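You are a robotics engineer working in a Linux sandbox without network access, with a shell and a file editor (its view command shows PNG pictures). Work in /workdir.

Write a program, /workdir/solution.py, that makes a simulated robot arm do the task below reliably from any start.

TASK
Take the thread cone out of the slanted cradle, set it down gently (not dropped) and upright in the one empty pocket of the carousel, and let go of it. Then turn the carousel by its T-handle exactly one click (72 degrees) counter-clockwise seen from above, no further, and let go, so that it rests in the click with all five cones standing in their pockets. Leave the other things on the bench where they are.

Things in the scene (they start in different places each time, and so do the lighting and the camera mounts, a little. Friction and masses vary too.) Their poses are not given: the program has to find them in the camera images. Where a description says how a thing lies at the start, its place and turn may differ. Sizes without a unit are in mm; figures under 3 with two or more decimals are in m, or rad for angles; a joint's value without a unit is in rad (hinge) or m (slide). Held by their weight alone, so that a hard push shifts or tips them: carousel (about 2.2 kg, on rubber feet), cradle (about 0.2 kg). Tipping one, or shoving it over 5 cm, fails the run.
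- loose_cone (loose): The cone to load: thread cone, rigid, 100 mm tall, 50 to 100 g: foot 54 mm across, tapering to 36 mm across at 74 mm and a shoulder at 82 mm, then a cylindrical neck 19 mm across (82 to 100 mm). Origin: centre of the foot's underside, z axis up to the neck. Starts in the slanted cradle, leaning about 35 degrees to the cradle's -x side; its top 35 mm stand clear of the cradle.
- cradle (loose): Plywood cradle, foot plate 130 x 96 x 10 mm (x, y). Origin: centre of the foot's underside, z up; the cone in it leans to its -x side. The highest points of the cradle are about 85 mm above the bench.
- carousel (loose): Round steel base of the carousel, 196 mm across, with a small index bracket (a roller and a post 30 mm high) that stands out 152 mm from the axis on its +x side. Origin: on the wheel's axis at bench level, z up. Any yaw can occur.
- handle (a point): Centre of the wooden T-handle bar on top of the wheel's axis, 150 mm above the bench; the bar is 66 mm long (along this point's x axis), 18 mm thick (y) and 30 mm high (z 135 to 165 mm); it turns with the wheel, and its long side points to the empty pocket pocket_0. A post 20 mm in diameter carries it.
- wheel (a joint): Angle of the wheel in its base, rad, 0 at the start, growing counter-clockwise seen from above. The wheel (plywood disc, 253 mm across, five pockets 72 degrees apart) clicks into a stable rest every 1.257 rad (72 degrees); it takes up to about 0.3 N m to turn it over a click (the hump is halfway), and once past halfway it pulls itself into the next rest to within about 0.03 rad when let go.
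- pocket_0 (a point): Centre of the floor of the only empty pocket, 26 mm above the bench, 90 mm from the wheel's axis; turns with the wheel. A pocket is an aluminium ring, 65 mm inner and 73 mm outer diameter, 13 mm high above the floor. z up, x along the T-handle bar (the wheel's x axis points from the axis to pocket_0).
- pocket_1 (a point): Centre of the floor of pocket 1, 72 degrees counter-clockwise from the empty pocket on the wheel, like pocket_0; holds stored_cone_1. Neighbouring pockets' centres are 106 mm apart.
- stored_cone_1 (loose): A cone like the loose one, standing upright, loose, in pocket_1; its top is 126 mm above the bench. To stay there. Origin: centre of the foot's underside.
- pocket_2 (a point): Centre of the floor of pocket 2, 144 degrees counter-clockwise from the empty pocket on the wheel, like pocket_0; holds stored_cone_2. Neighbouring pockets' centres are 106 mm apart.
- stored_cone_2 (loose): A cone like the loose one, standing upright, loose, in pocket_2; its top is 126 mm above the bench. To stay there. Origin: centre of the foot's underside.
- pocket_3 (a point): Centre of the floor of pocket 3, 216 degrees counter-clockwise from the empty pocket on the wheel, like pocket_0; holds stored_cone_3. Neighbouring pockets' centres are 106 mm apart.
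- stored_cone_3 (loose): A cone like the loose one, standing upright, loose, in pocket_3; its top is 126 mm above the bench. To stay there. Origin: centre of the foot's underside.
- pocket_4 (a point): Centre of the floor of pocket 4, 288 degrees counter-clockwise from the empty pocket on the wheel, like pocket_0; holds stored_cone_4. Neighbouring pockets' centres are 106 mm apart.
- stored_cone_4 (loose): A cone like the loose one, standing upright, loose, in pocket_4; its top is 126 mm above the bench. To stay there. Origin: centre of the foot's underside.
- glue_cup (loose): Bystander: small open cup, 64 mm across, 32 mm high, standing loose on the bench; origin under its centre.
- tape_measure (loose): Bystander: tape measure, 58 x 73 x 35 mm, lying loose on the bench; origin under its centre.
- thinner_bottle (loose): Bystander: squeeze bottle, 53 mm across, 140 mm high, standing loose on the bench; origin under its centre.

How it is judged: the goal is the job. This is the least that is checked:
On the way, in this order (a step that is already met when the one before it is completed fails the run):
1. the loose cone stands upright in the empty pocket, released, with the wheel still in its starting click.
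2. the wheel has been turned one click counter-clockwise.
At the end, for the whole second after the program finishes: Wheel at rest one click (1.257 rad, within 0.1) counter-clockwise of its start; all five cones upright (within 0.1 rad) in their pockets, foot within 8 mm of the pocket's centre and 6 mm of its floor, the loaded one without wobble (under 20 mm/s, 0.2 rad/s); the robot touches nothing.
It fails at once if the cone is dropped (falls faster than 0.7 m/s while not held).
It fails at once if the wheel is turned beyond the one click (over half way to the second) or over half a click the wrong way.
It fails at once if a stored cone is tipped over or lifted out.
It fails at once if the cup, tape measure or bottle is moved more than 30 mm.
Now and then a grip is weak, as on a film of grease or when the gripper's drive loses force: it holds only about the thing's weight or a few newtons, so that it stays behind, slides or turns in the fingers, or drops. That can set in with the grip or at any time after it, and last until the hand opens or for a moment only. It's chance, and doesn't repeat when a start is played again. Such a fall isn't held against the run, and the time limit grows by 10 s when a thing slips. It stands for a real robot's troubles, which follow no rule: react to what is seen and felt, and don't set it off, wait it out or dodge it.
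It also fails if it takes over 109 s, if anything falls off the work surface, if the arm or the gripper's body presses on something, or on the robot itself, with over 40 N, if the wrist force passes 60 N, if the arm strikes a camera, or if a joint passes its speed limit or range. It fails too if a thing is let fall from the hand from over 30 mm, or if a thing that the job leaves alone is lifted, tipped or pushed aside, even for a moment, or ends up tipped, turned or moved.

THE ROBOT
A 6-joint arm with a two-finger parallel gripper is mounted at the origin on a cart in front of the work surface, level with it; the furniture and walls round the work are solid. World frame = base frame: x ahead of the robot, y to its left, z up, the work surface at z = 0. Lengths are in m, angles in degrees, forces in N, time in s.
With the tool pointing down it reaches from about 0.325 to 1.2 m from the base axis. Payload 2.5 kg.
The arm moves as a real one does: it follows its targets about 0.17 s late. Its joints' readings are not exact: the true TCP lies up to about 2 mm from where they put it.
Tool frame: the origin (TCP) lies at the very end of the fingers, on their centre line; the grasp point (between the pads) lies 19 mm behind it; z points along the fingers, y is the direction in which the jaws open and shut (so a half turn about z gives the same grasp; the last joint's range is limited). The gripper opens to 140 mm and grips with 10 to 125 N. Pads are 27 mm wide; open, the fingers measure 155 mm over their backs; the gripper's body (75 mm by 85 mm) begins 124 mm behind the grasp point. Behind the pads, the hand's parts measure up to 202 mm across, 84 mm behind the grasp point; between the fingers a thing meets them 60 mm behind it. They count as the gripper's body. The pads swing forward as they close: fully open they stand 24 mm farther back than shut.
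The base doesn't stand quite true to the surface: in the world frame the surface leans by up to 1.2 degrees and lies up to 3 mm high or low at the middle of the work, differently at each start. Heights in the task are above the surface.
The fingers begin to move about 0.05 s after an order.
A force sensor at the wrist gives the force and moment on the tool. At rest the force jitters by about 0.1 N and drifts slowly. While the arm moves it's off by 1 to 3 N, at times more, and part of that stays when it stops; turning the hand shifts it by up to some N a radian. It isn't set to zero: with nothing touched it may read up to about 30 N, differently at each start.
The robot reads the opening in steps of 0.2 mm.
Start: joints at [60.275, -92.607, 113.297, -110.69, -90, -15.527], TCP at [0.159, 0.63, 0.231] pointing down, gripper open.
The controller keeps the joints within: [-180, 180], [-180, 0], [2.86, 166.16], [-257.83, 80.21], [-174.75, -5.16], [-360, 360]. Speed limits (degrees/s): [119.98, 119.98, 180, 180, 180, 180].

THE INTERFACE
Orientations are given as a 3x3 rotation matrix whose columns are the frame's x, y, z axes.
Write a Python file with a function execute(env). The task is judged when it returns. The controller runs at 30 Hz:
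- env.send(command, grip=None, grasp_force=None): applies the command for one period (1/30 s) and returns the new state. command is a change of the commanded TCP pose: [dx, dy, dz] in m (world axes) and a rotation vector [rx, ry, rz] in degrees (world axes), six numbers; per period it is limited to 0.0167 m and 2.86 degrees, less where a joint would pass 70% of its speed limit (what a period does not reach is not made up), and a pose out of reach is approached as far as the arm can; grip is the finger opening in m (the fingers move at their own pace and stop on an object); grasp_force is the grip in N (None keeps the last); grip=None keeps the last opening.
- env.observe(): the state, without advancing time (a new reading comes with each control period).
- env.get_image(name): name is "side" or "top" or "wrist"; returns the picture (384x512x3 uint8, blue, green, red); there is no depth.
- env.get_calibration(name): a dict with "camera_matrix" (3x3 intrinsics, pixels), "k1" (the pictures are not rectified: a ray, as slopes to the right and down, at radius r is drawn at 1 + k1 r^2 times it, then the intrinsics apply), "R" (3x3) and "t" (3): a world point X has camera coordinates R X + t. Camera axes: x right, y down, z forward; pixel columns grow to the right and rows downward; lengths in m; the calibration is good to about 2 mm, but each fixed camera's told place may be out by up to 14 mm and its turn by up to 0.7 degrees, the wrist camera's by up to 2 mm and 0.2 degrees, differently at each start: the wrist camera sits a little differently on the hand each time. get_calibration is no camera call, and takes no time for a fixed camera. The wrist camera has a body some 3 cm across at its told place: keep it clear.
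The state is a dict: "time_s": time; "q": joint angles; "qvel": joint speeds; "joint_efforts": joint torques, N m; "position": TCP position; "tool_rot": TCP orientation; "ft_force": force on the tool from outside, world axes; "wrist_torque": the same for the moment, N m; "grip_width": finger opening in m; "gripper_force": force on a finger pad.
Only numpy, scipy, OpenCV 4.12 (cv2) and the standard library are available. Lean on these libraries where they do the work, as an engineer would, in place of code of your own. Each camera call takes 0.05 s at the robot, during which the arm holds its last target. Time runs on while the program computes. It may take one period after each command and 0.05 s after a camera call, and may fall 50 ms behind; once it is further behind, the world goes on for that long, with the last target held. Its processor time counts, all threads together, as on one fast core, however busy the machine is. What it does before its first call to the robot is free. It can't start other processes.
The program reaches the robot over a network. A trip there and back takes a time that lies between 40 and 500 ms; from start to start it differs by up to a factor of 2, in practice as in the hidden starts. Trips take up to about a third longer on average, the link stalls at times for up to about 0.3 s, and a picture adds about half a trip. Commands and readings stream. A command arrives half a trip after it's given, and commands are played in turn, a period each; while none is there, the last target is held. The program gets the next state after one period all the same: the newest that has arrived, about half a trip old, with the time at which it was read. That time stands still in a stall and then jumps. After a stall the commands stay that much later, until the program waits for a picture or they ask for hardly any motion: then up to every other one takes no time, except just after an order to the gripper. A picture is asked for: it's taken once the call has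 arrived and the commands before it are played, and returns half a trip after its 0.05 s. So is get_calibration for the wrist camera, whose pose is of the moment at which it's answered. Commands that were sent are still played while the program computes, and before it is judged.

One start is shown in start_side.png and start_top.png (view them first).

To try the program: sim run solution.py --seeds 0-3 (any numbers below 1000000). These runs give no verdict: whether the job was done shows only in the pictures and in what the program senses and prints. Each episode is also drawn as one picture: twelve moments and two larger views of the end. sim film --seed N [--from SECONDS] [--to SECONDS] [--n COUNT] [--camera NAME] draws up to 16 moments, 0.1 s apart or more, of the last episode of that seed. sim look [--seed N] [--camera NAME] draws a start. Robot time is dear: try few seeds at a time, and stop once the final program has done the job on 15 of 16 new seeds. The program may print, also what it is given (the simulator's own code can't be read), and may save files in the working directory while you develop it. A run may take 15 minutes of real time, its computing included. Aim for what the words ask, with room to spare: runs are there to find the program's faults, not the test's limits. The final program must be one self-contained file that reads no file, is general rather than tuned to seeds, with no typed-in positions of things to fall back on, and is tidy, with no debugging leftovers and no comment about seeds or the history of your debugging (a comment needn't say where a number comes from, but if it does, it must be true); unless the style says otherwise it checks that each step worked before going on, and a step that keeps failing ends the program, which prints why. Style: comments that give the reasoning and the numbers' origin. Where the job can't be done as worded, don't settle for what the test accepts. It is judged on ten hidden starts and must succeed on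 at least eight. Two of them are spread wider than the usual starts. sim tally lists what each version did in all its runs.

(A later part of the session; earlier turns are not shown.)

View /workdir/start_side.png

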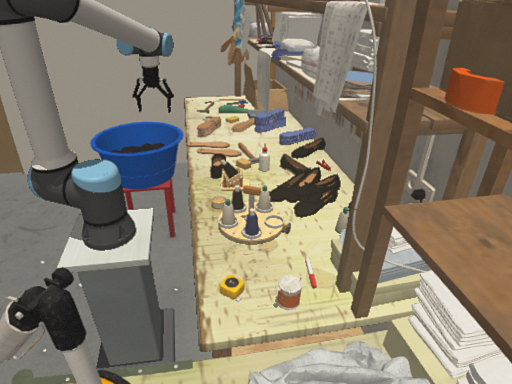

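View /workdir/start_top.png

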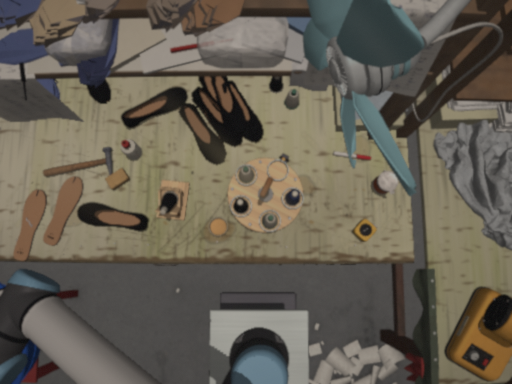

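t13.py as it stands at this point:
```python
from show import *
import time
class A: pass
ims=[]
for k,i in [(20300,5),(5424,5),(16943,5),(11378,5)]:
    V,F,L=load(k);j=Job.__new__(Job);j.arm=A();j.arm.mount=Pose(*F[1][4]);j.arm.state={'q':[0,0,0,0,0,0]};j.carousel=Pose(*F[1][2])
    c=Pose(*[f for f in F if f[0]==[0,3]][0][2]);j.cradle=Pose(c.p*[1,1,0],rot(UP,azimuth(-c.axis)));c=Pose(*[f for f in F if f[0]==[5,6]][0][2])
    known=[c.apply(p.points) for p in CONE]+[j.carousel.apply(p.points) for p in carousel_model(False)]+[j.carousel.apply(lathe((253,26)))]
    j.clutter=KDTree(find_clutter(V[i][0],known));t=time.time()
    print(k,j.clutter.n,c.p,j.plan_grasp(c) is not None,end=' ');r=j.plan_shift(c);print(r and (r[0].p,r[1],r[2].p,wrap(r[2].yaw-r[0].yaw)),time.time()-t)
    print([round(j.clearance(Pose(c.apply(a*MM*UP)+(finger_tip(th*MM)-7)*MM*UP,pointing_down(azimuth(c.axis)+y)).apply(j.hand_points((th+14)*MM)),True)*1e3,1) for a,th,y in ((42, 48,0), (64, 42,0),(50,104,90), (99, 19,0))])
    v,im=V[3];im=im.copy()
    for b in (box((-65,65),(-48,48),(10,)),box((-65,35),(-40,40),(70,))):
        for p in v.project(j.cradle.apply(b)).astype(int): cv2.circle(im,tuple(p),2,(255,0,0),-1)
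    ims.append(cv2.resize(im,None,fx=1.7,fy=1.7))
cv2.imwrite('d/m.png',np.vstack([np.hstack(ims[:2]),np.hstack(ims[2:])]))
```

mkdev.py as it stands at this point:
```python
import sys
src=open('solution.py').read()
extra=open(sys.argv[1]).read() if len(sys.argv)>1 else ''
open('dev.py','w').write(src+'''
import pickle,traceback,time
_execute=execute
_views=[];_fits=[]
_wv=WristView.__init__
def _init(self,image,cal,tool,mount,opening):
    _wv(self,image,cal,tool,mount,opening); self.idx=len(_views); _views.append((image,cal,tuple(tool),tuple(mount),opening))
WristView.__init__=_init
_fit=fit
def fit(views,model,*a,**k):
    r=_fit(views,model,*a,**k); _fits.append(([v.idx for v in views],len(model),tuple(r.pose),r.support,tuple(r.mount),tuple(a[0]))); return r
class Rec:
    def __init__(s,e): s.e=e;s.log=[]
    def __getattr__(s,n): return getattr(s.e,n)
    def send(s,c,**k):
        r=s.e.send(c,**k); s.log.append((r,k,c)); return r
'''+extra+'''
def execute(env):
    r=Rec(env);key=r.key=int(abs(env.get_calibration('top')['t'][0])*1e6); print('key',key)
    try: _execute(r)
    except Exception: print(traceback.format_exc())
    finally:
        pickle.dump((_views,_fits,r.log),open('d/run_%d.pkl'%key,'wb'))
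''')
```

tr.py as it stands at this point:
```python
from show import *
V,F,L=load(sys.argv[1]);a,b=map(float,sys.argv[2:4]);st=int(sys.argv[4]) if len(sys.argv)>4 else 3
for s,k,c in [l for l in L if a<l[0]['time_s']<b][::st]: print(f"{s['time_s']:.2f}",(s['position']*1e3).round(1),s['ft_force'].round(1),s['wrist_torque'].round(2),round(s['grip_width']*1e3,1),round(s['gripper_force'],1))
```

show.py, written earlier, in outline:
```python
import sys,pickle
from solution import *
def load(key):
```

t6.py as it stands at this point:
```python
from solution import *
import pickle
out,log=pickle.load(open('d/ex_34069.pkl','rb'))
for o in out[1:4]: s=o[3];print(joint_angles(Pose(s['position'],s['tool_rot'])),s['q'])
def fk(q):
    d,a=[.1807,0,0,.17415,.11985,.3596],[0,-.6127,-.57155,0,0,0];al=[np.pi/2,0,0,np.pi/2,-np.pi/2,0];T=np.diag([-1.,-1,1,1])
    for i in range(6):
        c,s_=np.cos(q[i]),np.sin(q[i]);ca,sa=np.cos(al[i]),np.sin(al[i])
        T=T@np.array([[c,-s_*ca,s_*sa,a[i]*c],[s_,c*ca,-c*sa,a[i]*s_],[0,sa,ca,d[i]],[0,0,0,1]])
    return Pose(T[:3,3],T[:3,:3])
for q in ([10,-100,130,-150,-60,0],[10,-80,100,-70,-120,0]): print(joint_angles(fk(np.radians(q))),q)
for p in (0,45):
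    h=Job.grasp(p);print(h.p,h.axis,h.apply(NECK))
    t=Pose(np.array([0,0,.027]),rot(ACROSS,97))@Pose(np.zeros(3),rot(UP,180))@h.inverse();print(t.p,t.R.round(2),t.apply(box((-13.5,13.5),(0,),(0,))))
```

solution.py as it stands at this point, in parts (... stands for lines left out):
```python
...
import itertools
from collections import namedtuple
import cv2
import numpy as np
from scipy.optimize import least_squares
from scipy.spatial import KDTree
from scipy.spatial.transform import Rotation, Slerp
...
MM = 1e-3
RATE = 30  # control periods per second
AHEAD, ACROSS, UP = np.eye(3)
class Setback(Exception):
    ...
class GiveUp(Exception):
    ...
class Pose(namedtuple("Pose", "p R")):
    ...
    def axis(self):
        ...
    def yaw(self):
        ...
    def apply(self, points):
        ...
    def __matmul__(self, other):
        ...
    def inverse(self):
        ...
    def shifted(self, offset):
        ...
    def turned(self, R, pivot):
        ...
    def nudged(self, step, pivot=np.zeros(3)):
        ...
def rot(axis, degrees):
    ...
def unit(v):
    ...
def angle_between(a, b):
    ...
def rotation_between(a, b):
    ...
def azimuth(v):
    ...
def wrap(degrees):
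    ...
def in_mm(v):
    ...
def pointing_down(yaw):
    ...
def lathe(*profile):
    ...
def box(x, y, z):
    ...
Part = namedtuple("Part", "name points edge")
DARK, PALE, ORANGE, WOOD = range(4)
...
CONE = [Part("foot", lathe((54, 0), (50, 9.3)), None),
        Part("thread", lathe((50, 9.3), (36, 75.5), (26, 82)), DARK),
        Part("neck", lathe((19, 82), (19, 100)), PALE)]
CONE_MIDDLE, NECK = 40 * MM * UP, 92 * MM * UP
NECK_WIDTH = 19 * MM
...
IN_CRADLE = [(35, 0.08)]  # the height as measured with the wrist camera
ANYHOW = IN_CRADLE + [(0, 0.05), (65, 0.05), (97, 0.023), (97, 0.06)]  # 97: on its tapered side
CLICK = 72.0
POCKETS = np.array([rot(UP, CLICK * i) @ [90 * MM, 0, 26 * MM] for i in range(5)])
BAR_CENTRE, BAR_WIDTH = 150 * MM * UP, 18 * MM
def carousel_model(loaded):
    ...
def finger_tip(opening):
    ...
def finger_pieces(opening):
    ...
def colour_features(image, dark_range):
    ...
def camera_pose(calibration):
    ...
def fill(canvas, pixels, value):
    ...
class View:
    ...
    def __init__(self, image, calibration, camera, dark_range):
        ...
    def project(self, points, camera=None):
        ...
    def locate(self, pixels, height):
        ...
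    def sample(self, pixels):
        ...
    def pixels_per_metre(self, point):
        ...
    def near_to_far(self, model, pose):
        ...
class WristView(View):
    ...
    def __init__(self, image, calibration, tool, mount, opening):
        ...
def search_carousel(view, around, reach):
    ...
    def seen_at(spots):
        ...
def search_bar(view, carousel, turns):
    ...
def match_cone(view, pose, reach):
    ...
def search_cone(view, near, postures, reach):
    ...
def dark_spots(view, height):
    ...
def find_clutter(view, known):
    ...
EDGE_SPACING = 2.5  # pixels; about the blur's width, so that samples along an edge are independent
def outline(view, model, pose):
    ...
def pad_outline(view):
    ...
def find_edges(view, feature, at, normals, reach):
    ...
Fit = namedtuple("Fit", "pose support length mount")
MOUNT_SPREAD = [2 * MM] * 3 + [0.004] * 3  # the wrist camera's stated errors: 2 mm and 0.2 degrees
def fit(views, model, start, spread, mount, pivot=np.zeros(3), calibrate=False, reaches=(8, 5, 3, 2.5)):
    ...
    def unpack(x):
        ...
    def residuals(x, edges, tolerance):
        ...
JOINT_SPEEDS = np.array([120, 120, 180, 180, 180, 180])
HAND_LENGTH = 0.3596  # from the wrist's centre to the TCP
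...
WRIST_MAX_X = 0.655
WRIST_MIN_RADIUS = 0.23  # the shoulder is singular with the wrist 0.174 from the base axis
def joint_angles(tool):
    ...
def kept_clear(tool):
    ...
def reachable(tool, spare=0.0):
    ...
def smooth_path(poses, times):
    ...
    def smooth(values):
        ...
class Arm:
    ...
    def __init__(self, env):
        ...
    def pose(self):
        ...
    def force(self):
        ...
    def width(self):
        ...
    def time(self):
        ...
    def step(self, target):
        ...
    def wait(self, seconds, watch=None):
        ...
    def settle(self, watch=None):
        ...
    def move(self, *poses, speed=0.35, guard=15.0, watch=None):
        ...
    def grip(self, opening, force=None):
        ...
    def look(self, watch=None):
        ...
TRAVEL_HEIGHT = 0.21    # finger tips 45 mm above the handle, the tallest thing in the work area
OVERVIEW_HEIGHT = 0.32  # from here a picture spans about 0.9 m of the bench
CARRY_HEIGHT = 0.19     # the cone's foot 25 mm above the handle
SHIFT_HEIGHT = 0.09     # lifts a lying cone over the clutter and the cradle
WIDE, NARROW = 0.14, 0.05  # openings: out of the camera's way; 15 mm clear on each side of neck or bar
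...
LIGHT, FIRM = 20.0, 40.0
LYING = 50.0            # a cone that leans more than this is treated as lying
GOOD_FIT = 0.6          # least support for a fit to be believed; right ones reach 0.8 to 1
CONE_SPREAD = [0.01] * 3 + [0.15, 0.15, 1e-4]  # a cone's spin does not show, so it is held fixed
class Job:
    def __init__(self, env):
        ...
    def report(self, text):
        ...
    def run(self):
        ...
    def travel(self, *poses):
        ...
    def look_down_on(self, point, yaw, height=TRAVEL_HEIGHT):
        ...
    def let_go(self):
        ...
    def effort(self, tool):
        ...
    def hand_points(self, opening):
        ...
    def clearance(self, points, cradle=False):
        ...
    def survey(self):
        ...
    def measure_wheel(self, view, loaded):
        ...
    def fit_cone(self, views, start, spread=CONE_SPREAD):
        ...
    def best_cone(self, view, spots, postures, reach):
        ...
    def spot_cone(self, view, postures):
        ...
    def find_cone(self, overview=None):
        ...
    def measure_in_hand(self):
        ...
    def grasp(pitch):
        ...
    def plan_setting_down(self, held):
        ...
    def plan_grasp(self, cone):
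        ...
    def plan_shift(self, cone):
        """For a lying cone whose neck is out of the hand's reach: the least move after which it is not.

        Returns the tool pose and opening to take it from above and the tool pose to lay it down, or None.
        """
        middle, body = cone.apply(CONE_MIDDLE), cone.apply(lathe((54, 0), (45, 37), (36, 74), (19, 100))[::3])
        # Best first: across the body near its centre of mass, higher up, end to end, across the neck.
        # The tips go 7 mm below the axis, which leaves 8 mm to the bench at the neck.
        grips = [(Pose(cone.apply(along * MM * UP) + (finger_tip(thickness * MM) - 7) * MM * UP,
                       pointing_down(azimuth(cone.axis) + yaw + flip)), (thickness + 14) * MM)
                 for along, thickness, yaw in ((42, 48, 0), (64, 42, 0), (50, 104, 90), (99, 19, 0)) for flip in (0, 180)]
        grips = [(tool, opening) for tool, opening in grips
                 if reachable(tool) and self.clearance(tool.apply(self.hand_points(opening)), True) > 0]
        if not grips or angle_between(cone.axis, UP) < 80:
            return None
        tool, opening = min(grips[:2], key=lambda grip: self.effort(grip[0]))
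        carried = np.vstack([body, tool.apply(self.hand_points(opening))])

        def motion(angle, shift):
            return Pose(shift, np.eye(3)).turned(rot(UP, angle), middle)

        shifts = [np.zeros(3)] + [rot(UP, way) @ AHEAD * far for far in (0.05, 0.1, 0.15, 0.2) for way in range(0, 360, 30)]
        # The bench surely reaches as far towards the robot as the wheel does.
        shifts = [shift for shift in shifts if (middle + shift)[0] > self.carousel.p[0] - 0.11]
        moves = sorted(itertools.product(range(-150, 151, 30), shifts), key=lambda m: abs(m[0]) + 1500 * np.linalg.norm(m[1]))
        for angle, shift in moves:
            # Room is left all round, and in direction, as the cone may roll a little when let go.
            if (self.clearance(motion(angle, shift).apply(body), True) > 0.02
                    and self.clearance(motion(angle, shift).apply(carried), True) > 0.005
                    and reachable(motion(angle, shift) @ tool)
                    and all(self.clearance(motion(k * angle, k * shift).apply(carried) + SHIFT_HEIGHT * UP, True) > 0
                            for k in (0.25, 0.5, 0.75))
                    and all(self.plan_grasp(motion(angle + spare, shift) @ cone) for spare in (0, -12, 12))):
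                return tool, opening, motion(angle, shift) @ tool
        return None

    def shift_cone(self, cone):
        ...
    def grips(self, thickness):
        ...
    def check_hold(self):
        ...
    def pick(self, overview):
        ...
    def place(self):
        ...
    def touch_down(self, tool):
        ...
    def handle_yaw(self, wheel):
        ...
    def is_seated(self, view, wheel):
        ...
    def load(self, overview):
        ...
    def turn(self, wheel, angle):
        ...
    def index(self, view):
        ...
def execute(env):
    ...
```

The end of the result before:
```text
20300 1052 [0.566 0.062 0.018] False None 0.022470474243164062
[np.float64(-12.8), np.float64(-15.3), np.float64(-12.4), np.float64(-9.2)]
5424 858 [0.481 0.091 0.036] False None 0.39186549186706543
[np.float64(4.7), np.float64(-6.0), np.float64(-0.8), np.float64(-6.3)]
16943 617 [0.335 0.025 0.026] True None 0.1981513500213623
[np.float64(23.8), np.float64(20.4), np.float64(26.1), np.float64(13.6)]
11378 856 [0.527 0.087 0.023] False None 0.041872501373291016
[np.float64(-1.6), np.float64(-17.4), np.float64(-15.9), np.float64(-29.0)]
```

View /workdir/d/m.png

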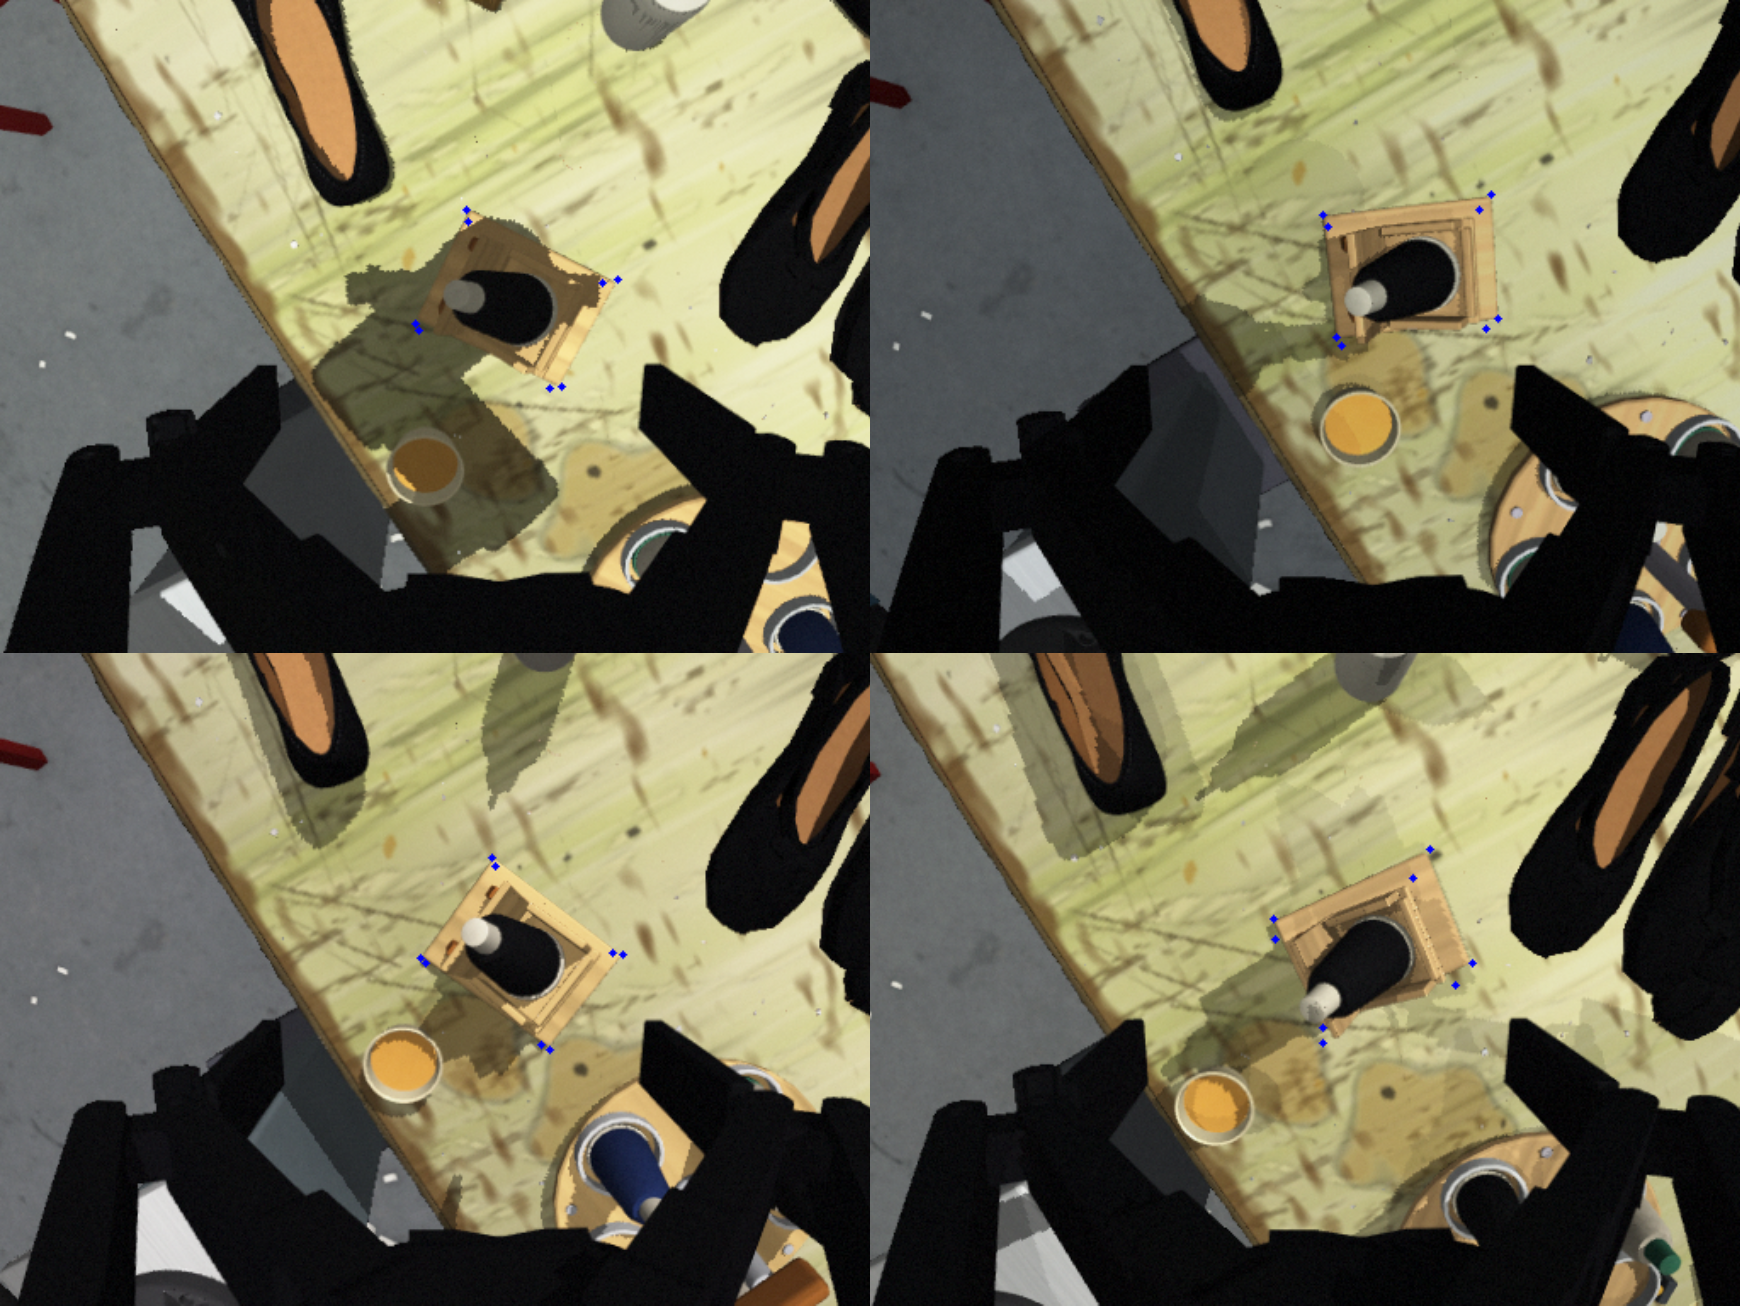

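```bash
cd /workdir; sed -i 's/((42, 48, 0), (64, 42, 0), (50, 104, 90), (99, 19, 0)) for flip/((42, 48, 0), (30, 51, 0), (64, 42, 0), (50, 104, 90), (99, 19, 0))\n                 for flip/; s/centre of mass, higher up, end/centre of mass, lower, higher, end/' solution.py; cat >> t13.py <<'E'
V,F,L=load(5424);j.carousel=Pose(*F[1][2]);c=Pose(*[f for f in F if f[0]==[0,3]][0][2]);j.cradle=Pose(c.p*[1,1,0],rot(UP,azimuth(-c.axis)));c=Pose(*[f for f in F if f[0]==[5,6]][0][2])
known=[c.apply(p.points) for p in CONE]+[j.carousel.apply(p.points) for p in carousel_model(False)]+[j.carousel.apply(lathe((253,26)))]
j.clutter=KDTree(find_clutter(V[5][0],known))
for pit in (45,55,62): print(pit,j.plan_setting_down(j.grasp(pit)) is not None)
print(j.carousel.p,j.carousel.yaw)
h=j.grasp(55)
for spin in range(0,360,15):
    t=j.carousel@Pose(POCKETS[0],rot(UP,spin))@h.inverse();print(round(azimuth(-t.axis)),(t.p-.36*t.axis),joint_angles(t).round(),round(j.clearance(t.apply(j.hand_points(.05)))*1e3),reachable(t,.03),reachable(t.shifted(-.04*t.axis+.19*UP)))
E
python3 t13.py
```

```text
20300 1052 [0.566 0.062 0.018] False None 0.023897886276245117
[np.float64(-12.8), np.float64(-15.3), np.float64(-12.4), np.float64(-9.2)]
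5424 858 [0.481 0.091 0.036] False None 0.3711986541748047
[np.float64(4.7), np.float64(-6.0), np.float64(-0.8), np.float64(-6.3)]
16943 617 [0.335 0.025 0.026] True None 0.19043850898742676
[np.float64(23.8), np.float64(20.4), np.float64(26.1), np.float64(13.6)]
11378 856 [0.527 0.087 0.023] False (array([0.537, 0.115, 0.013]), 0.065, array([0.46 , 0.067, 0.013]), np.float64(60.0)) 0.7146251201629639
[np.float64(-1.6), np.float64(-17.4), np.float64(-15.9), np.float64(-29.0)]
45 True
55 True
62 True
[ 0.533 -0.092  0.002] -45.344766538857044
-45 [ 0.806 -0.366  0.324] [-36. -60.  90. -65. -82.   6.] 53 False False
-30 [ 0.852 -0.306  0.324] [-31. -58.  87. -63. -90.  -0.] 47 False False
-15 [ 0.882 -0.236  0.324] [-26. -58.  87. -63. -99.  -6.] 39 False False
-1 [ 0.893 -0.16   0.325] [ -21.  -58.   88.  -65. -107.  -12.] 32 False False
14 [ 0.883 -0.085  0.325] [ -17.  -60.   91.  -70. -115.  -19.] 27 False False
29 [ 0.854 -0.014  0.326] [ -13.  -63.   96.  -76. -123.  -28.] 23 False False
44 [0.808 0.047 0.327] [  -9.  -67.  103.  -86. -131.  -38.] 23 False False
59 [0.748 0.094 0.328] [  -6.  -71.  112. -100. -138.  -52.] 7 False False
74 [0.678 0.123 0.33 ] [  -4.  -75.  121. -120. -143.  -71.] -5 False False
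89 [0.602 0.134 0.331] [  -4.  -78.  131. -148. -144.  -96.] -15 True True
104 [0.526 0.124 0.331] [  -6.  -78.  139. -176. -140. -122.] -14 True True
119 [0.456 0.095 0.332] [ -10.  -78.  146. -199. -129. -145.] -7 True True
134 [0.395 0.049 0.333] [ -19.  -80.  152. -213. -111. -164.] -6 True True
150 [ 0.348 -0.011  0.333] [ -32.  -82.  157. -219.  -89.  179.] -7 True True
165 [ 0.319 -0.081  0.333] [ -46.  -85.  160. -214.  -65.  161.] -13 False True
180 [ 0.308 -0.157  0.332] [ -57.  -90.  159. -196.  -47.  138.] -15 False True
-165 [ 0.318 -0.233  0.332] [ -62.  -94.  154. -167.  -37.  112.] -6 True True
-150 [ 0.346 -0.303  0.331] [ -63.  -94.  146. -137.  -36.   85.] 7 True True
-135 [ 0.392 -0.364  0.33 ] [ -62.  -89.  136. -114.  -39.   63.] 23 True True
-120 [ 0.453 -0.411  0.329] [-59. -83. 127. -99. -44.  47.] 23 True True
-105 [ 0.523 -0.44   0.327] [-55. -77. 117. -87. -51.  35.] 26 True True
-90 [ 0.599 -0.451  0.326] [-50. -72. 109. -79. -58.  26.] 32 True True
-75 [ 0.674 -0.441  0.326] [-46. -67. 101. -73. -66.  18.] 39 False False
-60 [ 0.745 -0.413  0.325] [-41. -63.  95. -68. -74.  12.] 47 False False
```

```bash
cd /workdir; cat >> t13.py <<'E'
print('----')
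middle=c.apply(CONE_MIDDLE);body=c.apply(lathe((54, 0), (45, 37), (36, 74), (19, 100))[::3])
for ang in range(-150,151,30):
    m=Pose(np.array([.12,0.02,0]),np.eye(3)).turned(rot(UP,ang),middle);cc=m@c
    print(ang,round(azimuth(cc.axis)),cc.p,round(j.clearance(m.apply(body),True),3),j.plan_grasp(cc) is not None)
o=pickle.load(open('d/ex_34069.pkl','rb'))[0]
top,side=[View(x[1],x[2],camera_pose(x[2]),.7) for x in o[:2]]
for z in np.arange(.2,.65,.05): print(round(z,2),side.locate((395,200),z),side.locate((512,335),z),top.project(side.locate((395,200),z)))
E
python3 t13.py | sed -n '/----/,$p'
```

```text
----
-150 -10 [0.531 0.143 0.036] -0.004 False
-120 20 [0.533 0.123 0.036] -0.003 False
-90 50 [0.545 0.106 0.036] 0.016 False
-60 80 [0.564 0.097 0.036] 0.025 True
-30 110 [0.584 0.099 0.036] 0.006 False
0 140 [0.601 0.111 0.036] 0.001 False
30 170 [0.609 0.13  0.036] 0.001 False
60 -160 [0.608 0.15  0.036] 0.009 False
90 -130 [0.596 0.167 0.036] 0.01 False
120 -100 [0.577 0.175 0.036] 0.018 False
150 -70 [0.557 0.174 0.036] 0.011 False
0.2 [ 0.892 -0.307  0.2  ] [ 0.856 -0.808  0.2  ] [365.457  70.993]
0.25 [ 0.84  -0.377  0.25 ] [ 0.808 -0.834  0.25 ] [393.719  79.895]
0.3 [ 0.789 -0.446  0.3  ] [ 0.76  -0.859  0.3  ] [424.417  89.746]
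0.35 [ 0.737 -0.516  0.35 ] [ 0.711 -0.885  0.35 ] [457.737 100.665]
0.4 [ 0.686 -0.585  0.4  ] [ 0.663 -0.911  0.4  ] [493.83  112.781]
0.45 [ 0.635 -0.655  0.45 ] [ 0.615 -0.937  0.45 ] [532.763 126.228]
0.5 [ 0.583 -0.724  0.5  ] [ 0.566 -0.963  0.5  ] [574.438 141.13 ]
0.55 [ 0.532 -0.794  0.55 ] [ 0.518 -0.988  0.55 ] [618.448 157.579]
0.6 [ 0.48  -0.863  0.6  ] [ 0.47  -1.014  0.6  ] [663.814 175.583]
```

```bash
cd /workdir; sed -i 's/range(-150, 151, 30), shifts/range(-165, 166, 15), shifts/; s/apply(body), True) > 0.02/apply(body), True) > 0.012/; s/for spare in (0, -12, 12)/for spare in (0, -8, 8)/' solution.py; python3 t13.py | head -8; python3 mkdev.py inj.py; sim run dev.py --seeds 6,11,25
```

```text
20300 1052 [0.566 0.062 0.018] False None 0.02396082878112793
[np.float64(-12.8), np.float64(-15.3), np.float64(-12.4), np.float64(-9.2)]
5424 858 [0.481 0.091 0.036] False (array([0.449, 0.118, 0.021]), 0.062, array([0.549, 0.291, 0.021]), np.float64(-15.0)) 1.2417068481445312
[np.float64(4.7), np.float64(-6.0), np.float64(-0.8), np.float64(-6.3)]
16943 617 [0.335 0.025 0.026] True None 0.2559046745300293
[np.float64(23.8), np.float64(20.4), np.float64(26.1), np.float64(13.6)]
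11378 856 [0.527 0.087 0.023] False (array([0.537, 0.115, 0.013]), 0.065, array([0.525, 0.078, 0.013]), np.float64(90.0)) 0.7325589656829834
[np.float64(-1.6), np.float64(-17.4), np.float64(-15.9), np.float64(-29.0)]
seed 6: ran (58.74 s, 5.17 s of it while the program computed)
  peaks (forces smoothed over 0.04 s; joint_speed as a share of its limit): {'wrist_N': 29.84, 'joint_speed': 0.48}
  printed:
    key 5424
      9.6 s  carousel at (532.8, -92.3, 1.8) mm, yaw -45.3, support 0.98
     12.9 s  cone at (475.1, 207.8, 46.4) mm, leaning 33.5 degrees, support 0.99
     15.3 s  cone from close by: moved (-0.6, -0.1, -0.3) mm, support 0.95
     18.0 s  gripped 17.4 mm
     20.6 s  the cone slipped out of the fingers
     28.4 s  cone at (475.3, 105.5, 37.7) mm, leaning 98.1 degrees, support 0.99
     34.5 s  the hand met something
     42.4 s  cone at (483.4, 112.8, 27.6) mm, leaning 96.0 degrees, support 1.00
     48.7 s  the hand met something
     56.9 s  cone at (494.4, 104.5, 29.2) mm, leaning 98.0 degrees, support 0.96
     56.9 s  stopped: the cone lies where the hand cannot take it
seed 11: ran (29.35 s, 2.01 s of it while the program computed)
  peaks (forces smoothed over 0.04 s; joint_speed as a share of its limit): {'wrist_N': 2.34, 'joint_speed': 0.59}
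  printed:
    key 16943
      9.5 s  carousel at (516.5, -75.2, -2.7) mm, yaw -169.7, support 0.99
     12.5 s  cone at (482.5, 187.5, 38.4) mm, leaning 34.7 degrees, support 0.99
     14.8 s  cone from close by: moved (-0.4, 0.3, 0.3) mm, support 0.97
     17.4 s  gripped 17.4 mm
     20.1 s  the cone slipped out of the fingers
     27.4 s  cone at (350.5, 31.0, 26.3) mm, leaning 98.9 degrees, support 0.91
     27.4 s  stopped: the cone lies where the hand cannot take it
seed 25: ran (90.13 s, 5.04 s of it while the program computed)
  peaks (forces smoothed over 0.04 s; joint_speed as a share of its limit): {'wrist_N': 9.6, 'joint_speed': 0.59}
  printed:
    key 11378
      9.3 s  carousel at (517.8, -130.3, 0.4) mm, yaw -47.7, support 0.99
     12.3 s  cone at (532.8, 194.6, 42.0) mm, leaning 34.0 degrees, support 0.98
     14.7 s  cone from close by: moved (-0.3, -0.2, -0.0) mm, support 0.96
     17.2 s  gripped 17.4 mm
     19.9 s  the cone slipped out of the fingers
     27.1 s  cone at (553.5, 50.7, 25.4) mm, leaning 95.0 degrees, support 0.99
     35.5 s  the cone lay awkwardly and was moved; it has to be measured again
     42.5 s  cone at (609.9, 6.1, 30.4) mm, leaning 101.0 degrees, support 0.93
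     50.6 s  the cone lay awkwardly and was moved; it has to be measured again
     57.1 s  cone at (662.8, -13.5, 28.7) mm, leaning 101.9 degrees, support 0.82
     60.2 s  cone from close by: moved (-1.3, -0.8, 2.0) mm, support 0.83
     62.8 s  gripped 15.6 mm
     64.8 s  in hand: swung 0.7 degrees, neck moved (0.4, -0.0, -0.4) mm, support 0.94
     69.1 s  in hand: swung 0.2 degrees, neck moved (0.4, 0.0, -0.4) mm, support 0.86
     73.3 s  touched down +1.1 mm from the expected height
     78.0 s  in the pocket: 3.8 mm off centre, leaning 0.7, support 0.96
     78.0 s  wheel at -0.2 degrees, base moved (-0.1, 0.2, 0.2) mm
     81.5 s  gripped the bar, 16.3 mm
     88.5 s  wheel at 71.7 degrees, base moved (0.1, -0.1, 0.4) mm
     88.5 s  in the pocket: 3.9 mm off centre, leaning 0.9, support 0.97
     88.5 s  done: the cone is loaded and the wheel rests one click on
seed 6 drawn, picture: /workdir/pics/film_31_6.png
seed 11 drawn, picture: /workdir/pics/film_31_11.png
seed 25 drawn, picture: /workdir/pics/film_31_25.png
3 run
```

```bash
cd /workdir; python3 tr.py 5424 33.3 35.6 3;python3 tr.py 5424 47.5 49.6 3; python3 show.py 5424 5; cp d/m.png d/m2.png;  python3 show.py 11378 5
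```

View /workdir/d/m2.png

View /workdir/d/m.png

```text
33.31 [437.1 135.7  11.2] [-5.5 10.5 16.3] [ 0.58  0.93 -0.03] 98.7 40.2
33.46 [437.1 135.7  11.2] [-5.6 10.5 16.4] [ 0.57  0.93 -0.04] 98.7 40.2
33.58 [437.1 135.7  11.2] [-5.6 10.6 16.4] [ 0.56  0.93 -0.03] 98.7 40.2
33.67 [437.1 135.7  11.2] [-5.6 10.6 16.3] [ 0.57  0.93 -0.03] 98.7 40.2
33.77 [437.1 135.7  11.2] [-5.5 10.6 16.3] [ 0.57  0.94 -0.03] 98.7 40.2
33.86 [437.1 135.7  11.2] [-5.6 10.5 16.4] [ 0.58  0.93 -0.03] 98.7 40.2
33.93 [437.1 135.7  11.2] [-5.6 10.5 16.4] [ 0.57  0.93 -0.03] 98.7 40.2
34.03 [437.1 135.6  11.2] [-5.6 10.5 16.4] [ 0.58  0.92 -0.02] 98.7 40.2
34.17 [437.1 135.7  11.2] [-5.5 10.5 16.3] [ 0.58  0.93 -0.03] 98.7 40.2
34.27 [437.1 135.7  11.2] [-5.6 10.5 16.4] [ 0.57  0.94 -0.03] 98.7 40.2
34.36 [437.1 135.6  11.2] [-5.4 10.5 16.3] [ 0.58  0.91 -0.03] 98.7 40.2
34.47 [436.9 135.7  11.4] [-2.  10.   6.4] [ 0.26 -0.36 -0.04] 98.5 42.0
34.57 [436.  135.7  12.9] [-3.8 10.1 -0.3] [ 0.27  0.13 -0.05] 98.2 43.3
34.65 [435.8 135.7  17.9] [-3.7 10.4 -0.4] [ 0.26  0.09 -0.04] 98.2 43.3
34.73 [435.9 135.7  25.9] [-3.9  9.9 -0.4] [ 0.28  0.11 -0.04] 98.2 43.3
34.83 [436.1 135.7  41.1] [-3.5 10.  -0.6] [ 0.26  0.1  -0.04] 98.2 43.3
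34.98 [436.5 135.4  67.9] [-2.9 10.6  1. ] [ 0.28  0.1  -0.05] 98.2 43.3
34.99 [436.5 135.2  70.7] [-3.  11.1  1. ] [ 0.28  0.09 -0.04] 98.2 43.3
35.08 [436.7 134.3  82.9] [-3.4 10.2  3. ] [ 0.24  0.09 -0.03] 98.2 43.3
35.26 [436.4 133.3  92.4] [-3.8  9.9  0.6] [ 0.26  0.11 -0.03] 98.2 43.3
35.36 [436.2 133.2  93.2] [-3.6  9.9  0.5] [ 0.27  0.11 -0.04] 98.2 43.3
35.48 [436.1 133.2  93.5] [-3.6 10.   0.4] [ 0.27  0.11 -0.03] 98.2 43.3
35.58 [436.1 133.2  93.5] [-3.6  9.9  0.3] [ 0.27  0.1  -0.03] 98.2 43.3
47.52 [445.4 143.6   3.1] [-11.    9.1  29.8] [1.23 3.58 0.29] 100.1 47.2
47.62 [445.3 143.6   3.1] [-10.9   9.1  29.9] [1.23 3.58 0.28] 100.1 47.2
47.72 [445.3 143.6   3.1] [-10.8   9.1  30. ] [1.23 3.58 0.27] 100.1 47.2
47.80 [445.3 143.6   3.1] [-10.9   9.1  29.9] [1.23 3.58 0.28] 100.1 47.2
47.91 [445.4 143.6   3.1] [-10.9   9.2  29.9] [1.23 3.57 0.29] 100.1 47.2
47.93 [445.3 143.6   3.1] [-10.9   9.2  29.9] [1.23 3.58 0.28] 100.1 47.2
47.93 [445.3 143.6   3.1] [-10.9   9.2  29.9] [1.23 3.58 0.28] 100.1 47.2
48.19 [445.3 143.6   3.1] [-11.    9.1  30. ] [1.23 3.58 0.28] 100.1 47.2
48.32 [445.3 143.6   3.1] [-11.    9.2  29.9] [1.23 3.58 0.28] 100.1 47.2
48.41 [445.4 143.6   3.1] [-10.9   9.2  29.8] [1.23 3.57 0.27] 100.1 47.2
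48.51 [445.3 143.6   3.1] [-10.8   9.2  30. ] [1.23 3.59 0.29] 100.1 47.2
48.61 [445.3 143.6   3.1] [-10.6   9.3  29.1] [1.23 3.45 0.27] 100.1 47.0
48.71 [445.2 143.6   3.4] [-5.6 10.7 15.2] [1.19 1.25 0.02] 99.6 46.2
48.78 [444.5 143.5   4.5] [-3.8 10.  -0.6] [ 0.26  0.13 -0.04] 99.4 43.3
48.88 [443.9 143.5  10.2] [-3.9  9.7 -1. ] [ 0.26  0.11 -0.04] 99.4 43.3
49.02 [444.1 143.5  28.4] [-3.3 10.2 -0.1] [ 0.26  0.11 -0.04] 99.4 43.3
49.11 [444.4 143.5  42.8] [-4.   9.6 -0. ] [ 0.27  0.12 -0.05] 99.4 43.3
49.23 [446.1 143.6  63.4] [-3.7  9.9  1.3] [ 0.25  0.2  -0.04] 99.4 43.3
49.33 [451.4 143.7  77.6] [-3.9  9.9  1.7] [ 0.25  0.25 -0.03] 99.4 43.3
49.42 [461.6 143.9  86.4] [-3.1 10.   1. ] [ 0.26 -0.04 -0.08] 99.4 43.3
49.52 [468.7 144.   90.2] [-3.3  9.7  1.3] [ 0.26 -0.03 -0.08] 99.4 43.3
```

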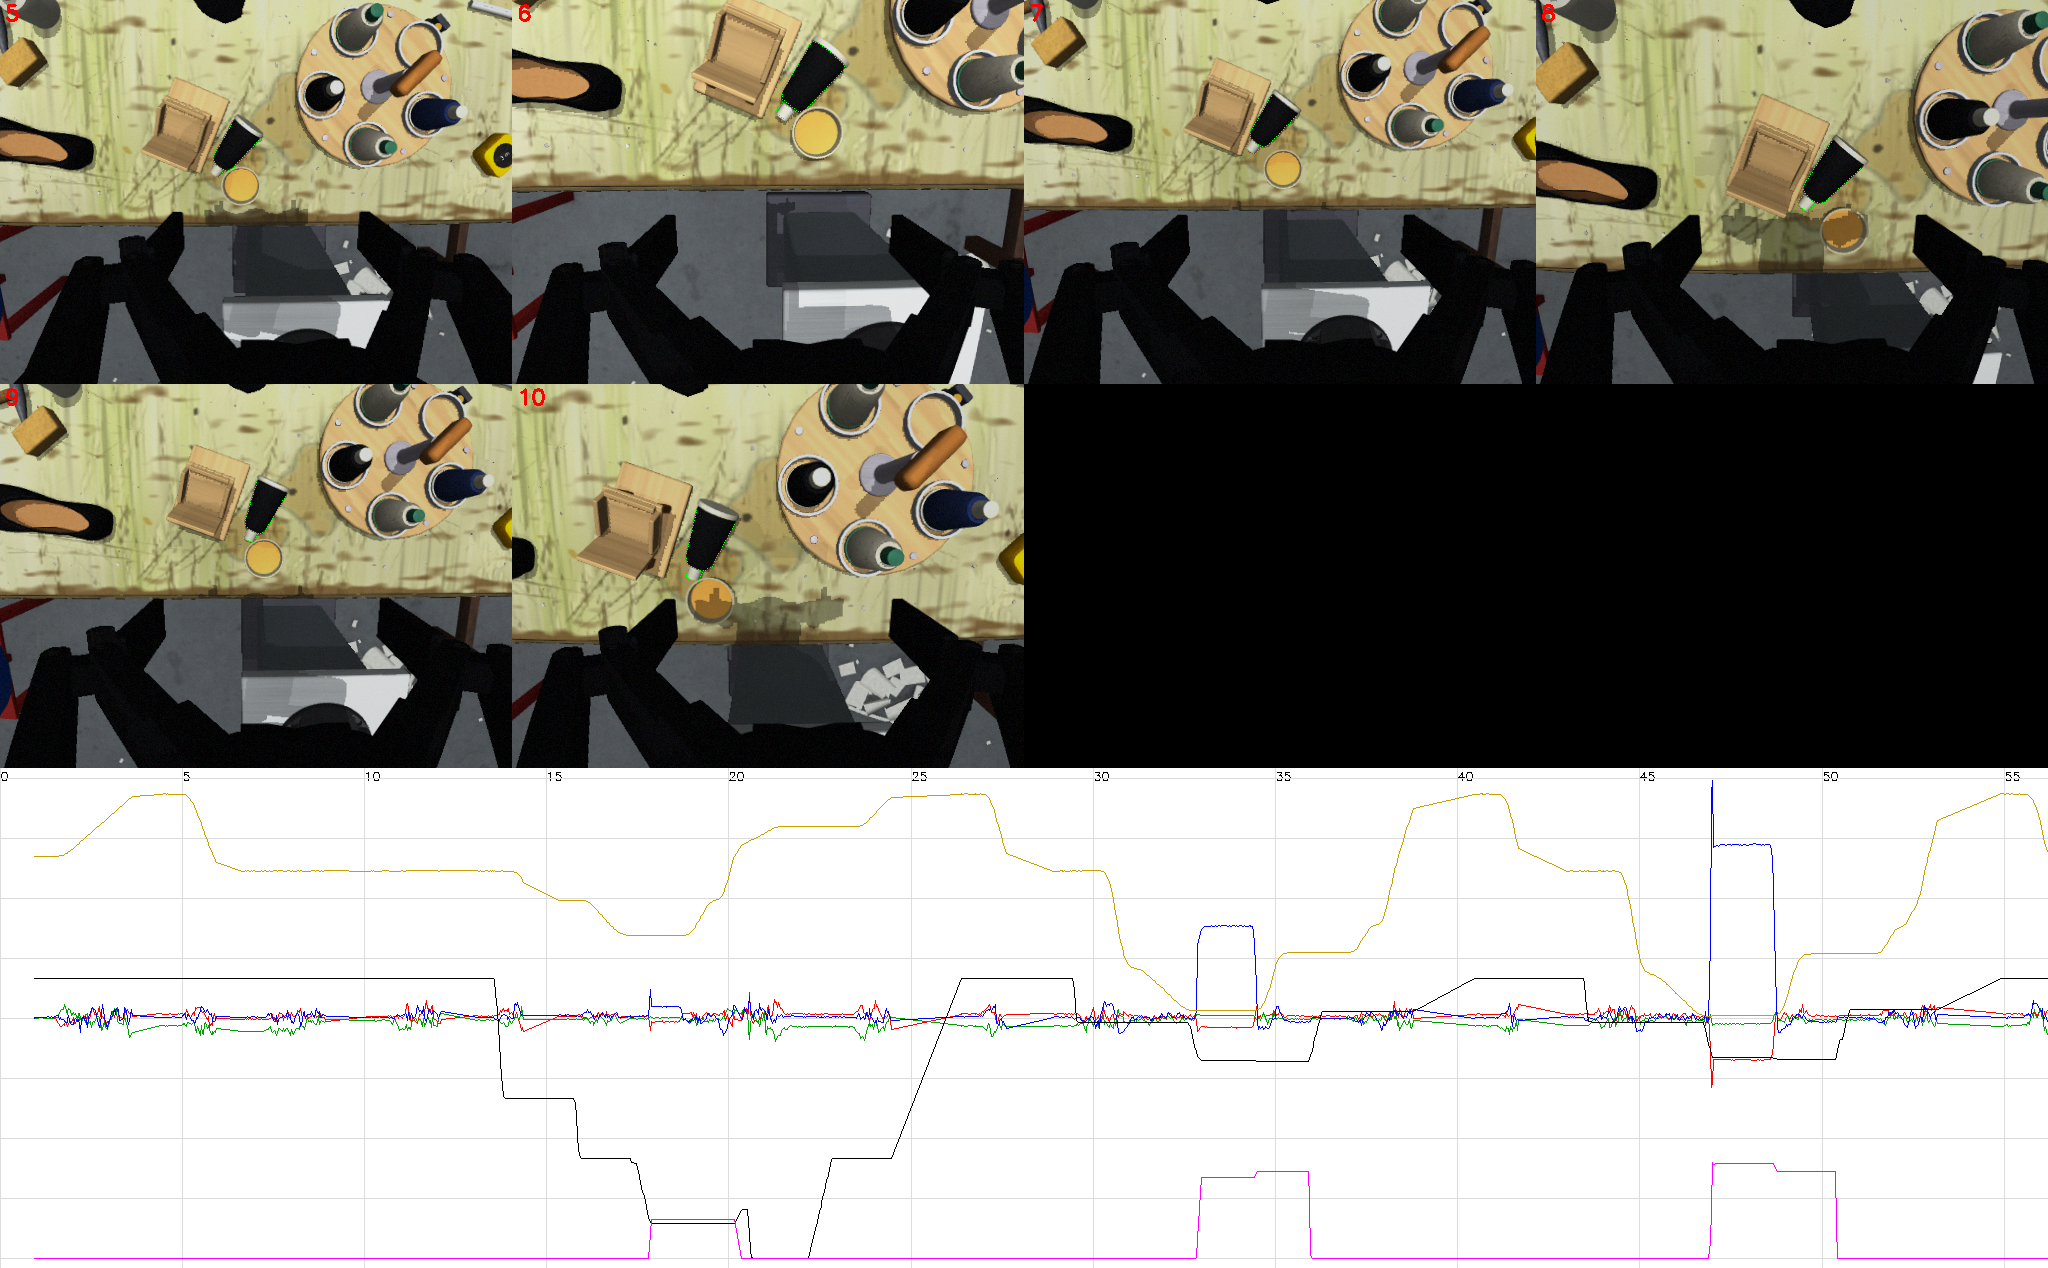

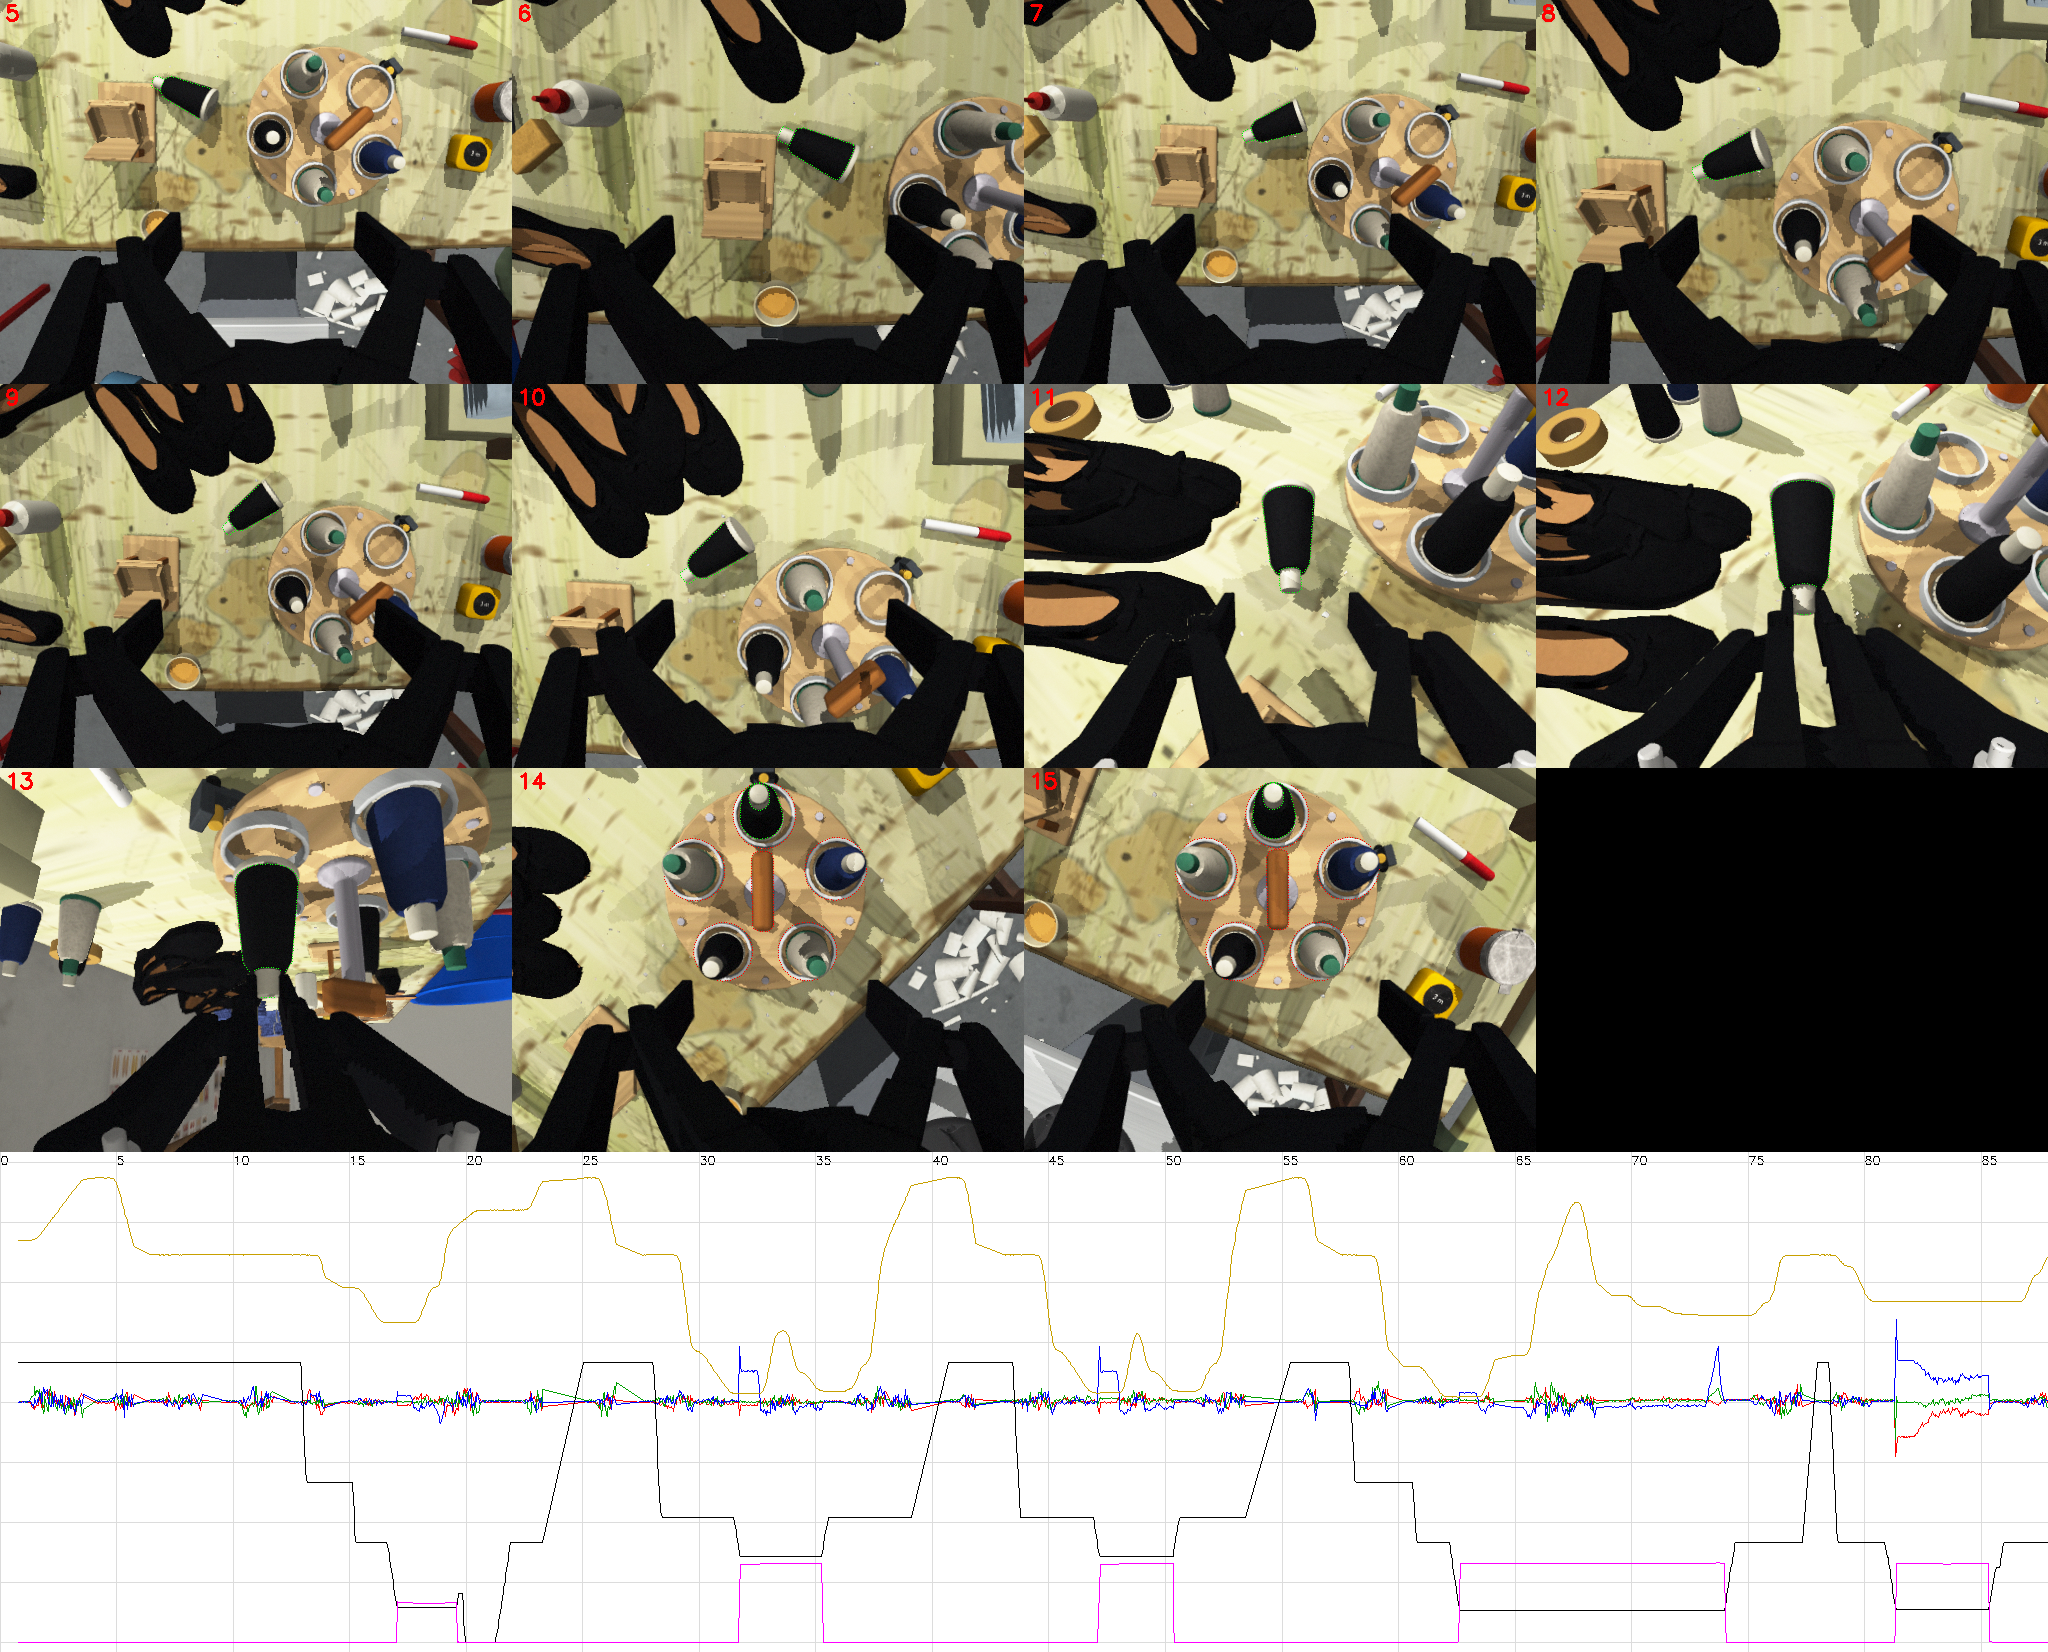

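```bash
cd /workdir; cat > t14.py <<'E'
from show import *
for k in (11378,32906,43538,34069,1397,39308):
    V,F,L=load(k);m=Pose(*F[1][4]);car=Pose(*F[1][2])
    seat=[f for f in F if f[1]==12][0];i=seat[0][0]-1;v=V[i][0]
    hand=[f for f in F if f[0]==[i]][0];cone=Pose(*hand[2])
    for p in CONE: fill(v.hidden,v.project(cone.apply(p.points)),1)
    r=fit([v],carousel_model(False),car,[.002,.002,.001,.002,.002,.003],m)
    c=Pose(*[f for f in F if f[0]==seat[0] and f[1]==3][0][2]);w=Pose(*seat[2])
    print(k,round(angle_between(v.tool.axis,-UP)),round(r.support,2),'pocket corr',(r.pose.apply(POCKETS[0])-car.apply(POCKETS[0]))*1e3,'final off',(c.p-w.apply(POCKETS[0]))*1e3,'hand dir',-v.tool.axis)
E
python3 t14.py
```

```text
11378 61 0.97 pocket corr [ 0.413 -0.601  0.471] final off [ 1.451  3.541 -0.294] hand dir [-0.264 -0.835  0.483]
32906 46 0.98 pocket corr [ 0.506 -1.505  0.869] final off [ 1.01   2.822 -0.006] hand dir [-0.623 -0.348  0.701]
43538 52 0.98 pocket corr [ 0.49  -1.456  1.059] final off [ 1.936  3.785 -0.102] hand dir [-0.615 -0.487  0.62 ]
34069 56 0.99 pocket corr [-1.22  -0.758 -0.251] final off [ 1.65  -1.178 -0.448] hand dir [-0.301  0.771  0.561]
1397 15 0.98 pocket corr [-0.563  0.185 -0.568] final off [ 1.073  1.127 -0.168] hand dir [0.019 0.265 0.964]
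39308 1 0.98 pocket corr [ 0.098 -0.226  0.224] final off [ 0.383 -0.177 -0.384] hand dir [-0.004 -0.016  1.   ]
```

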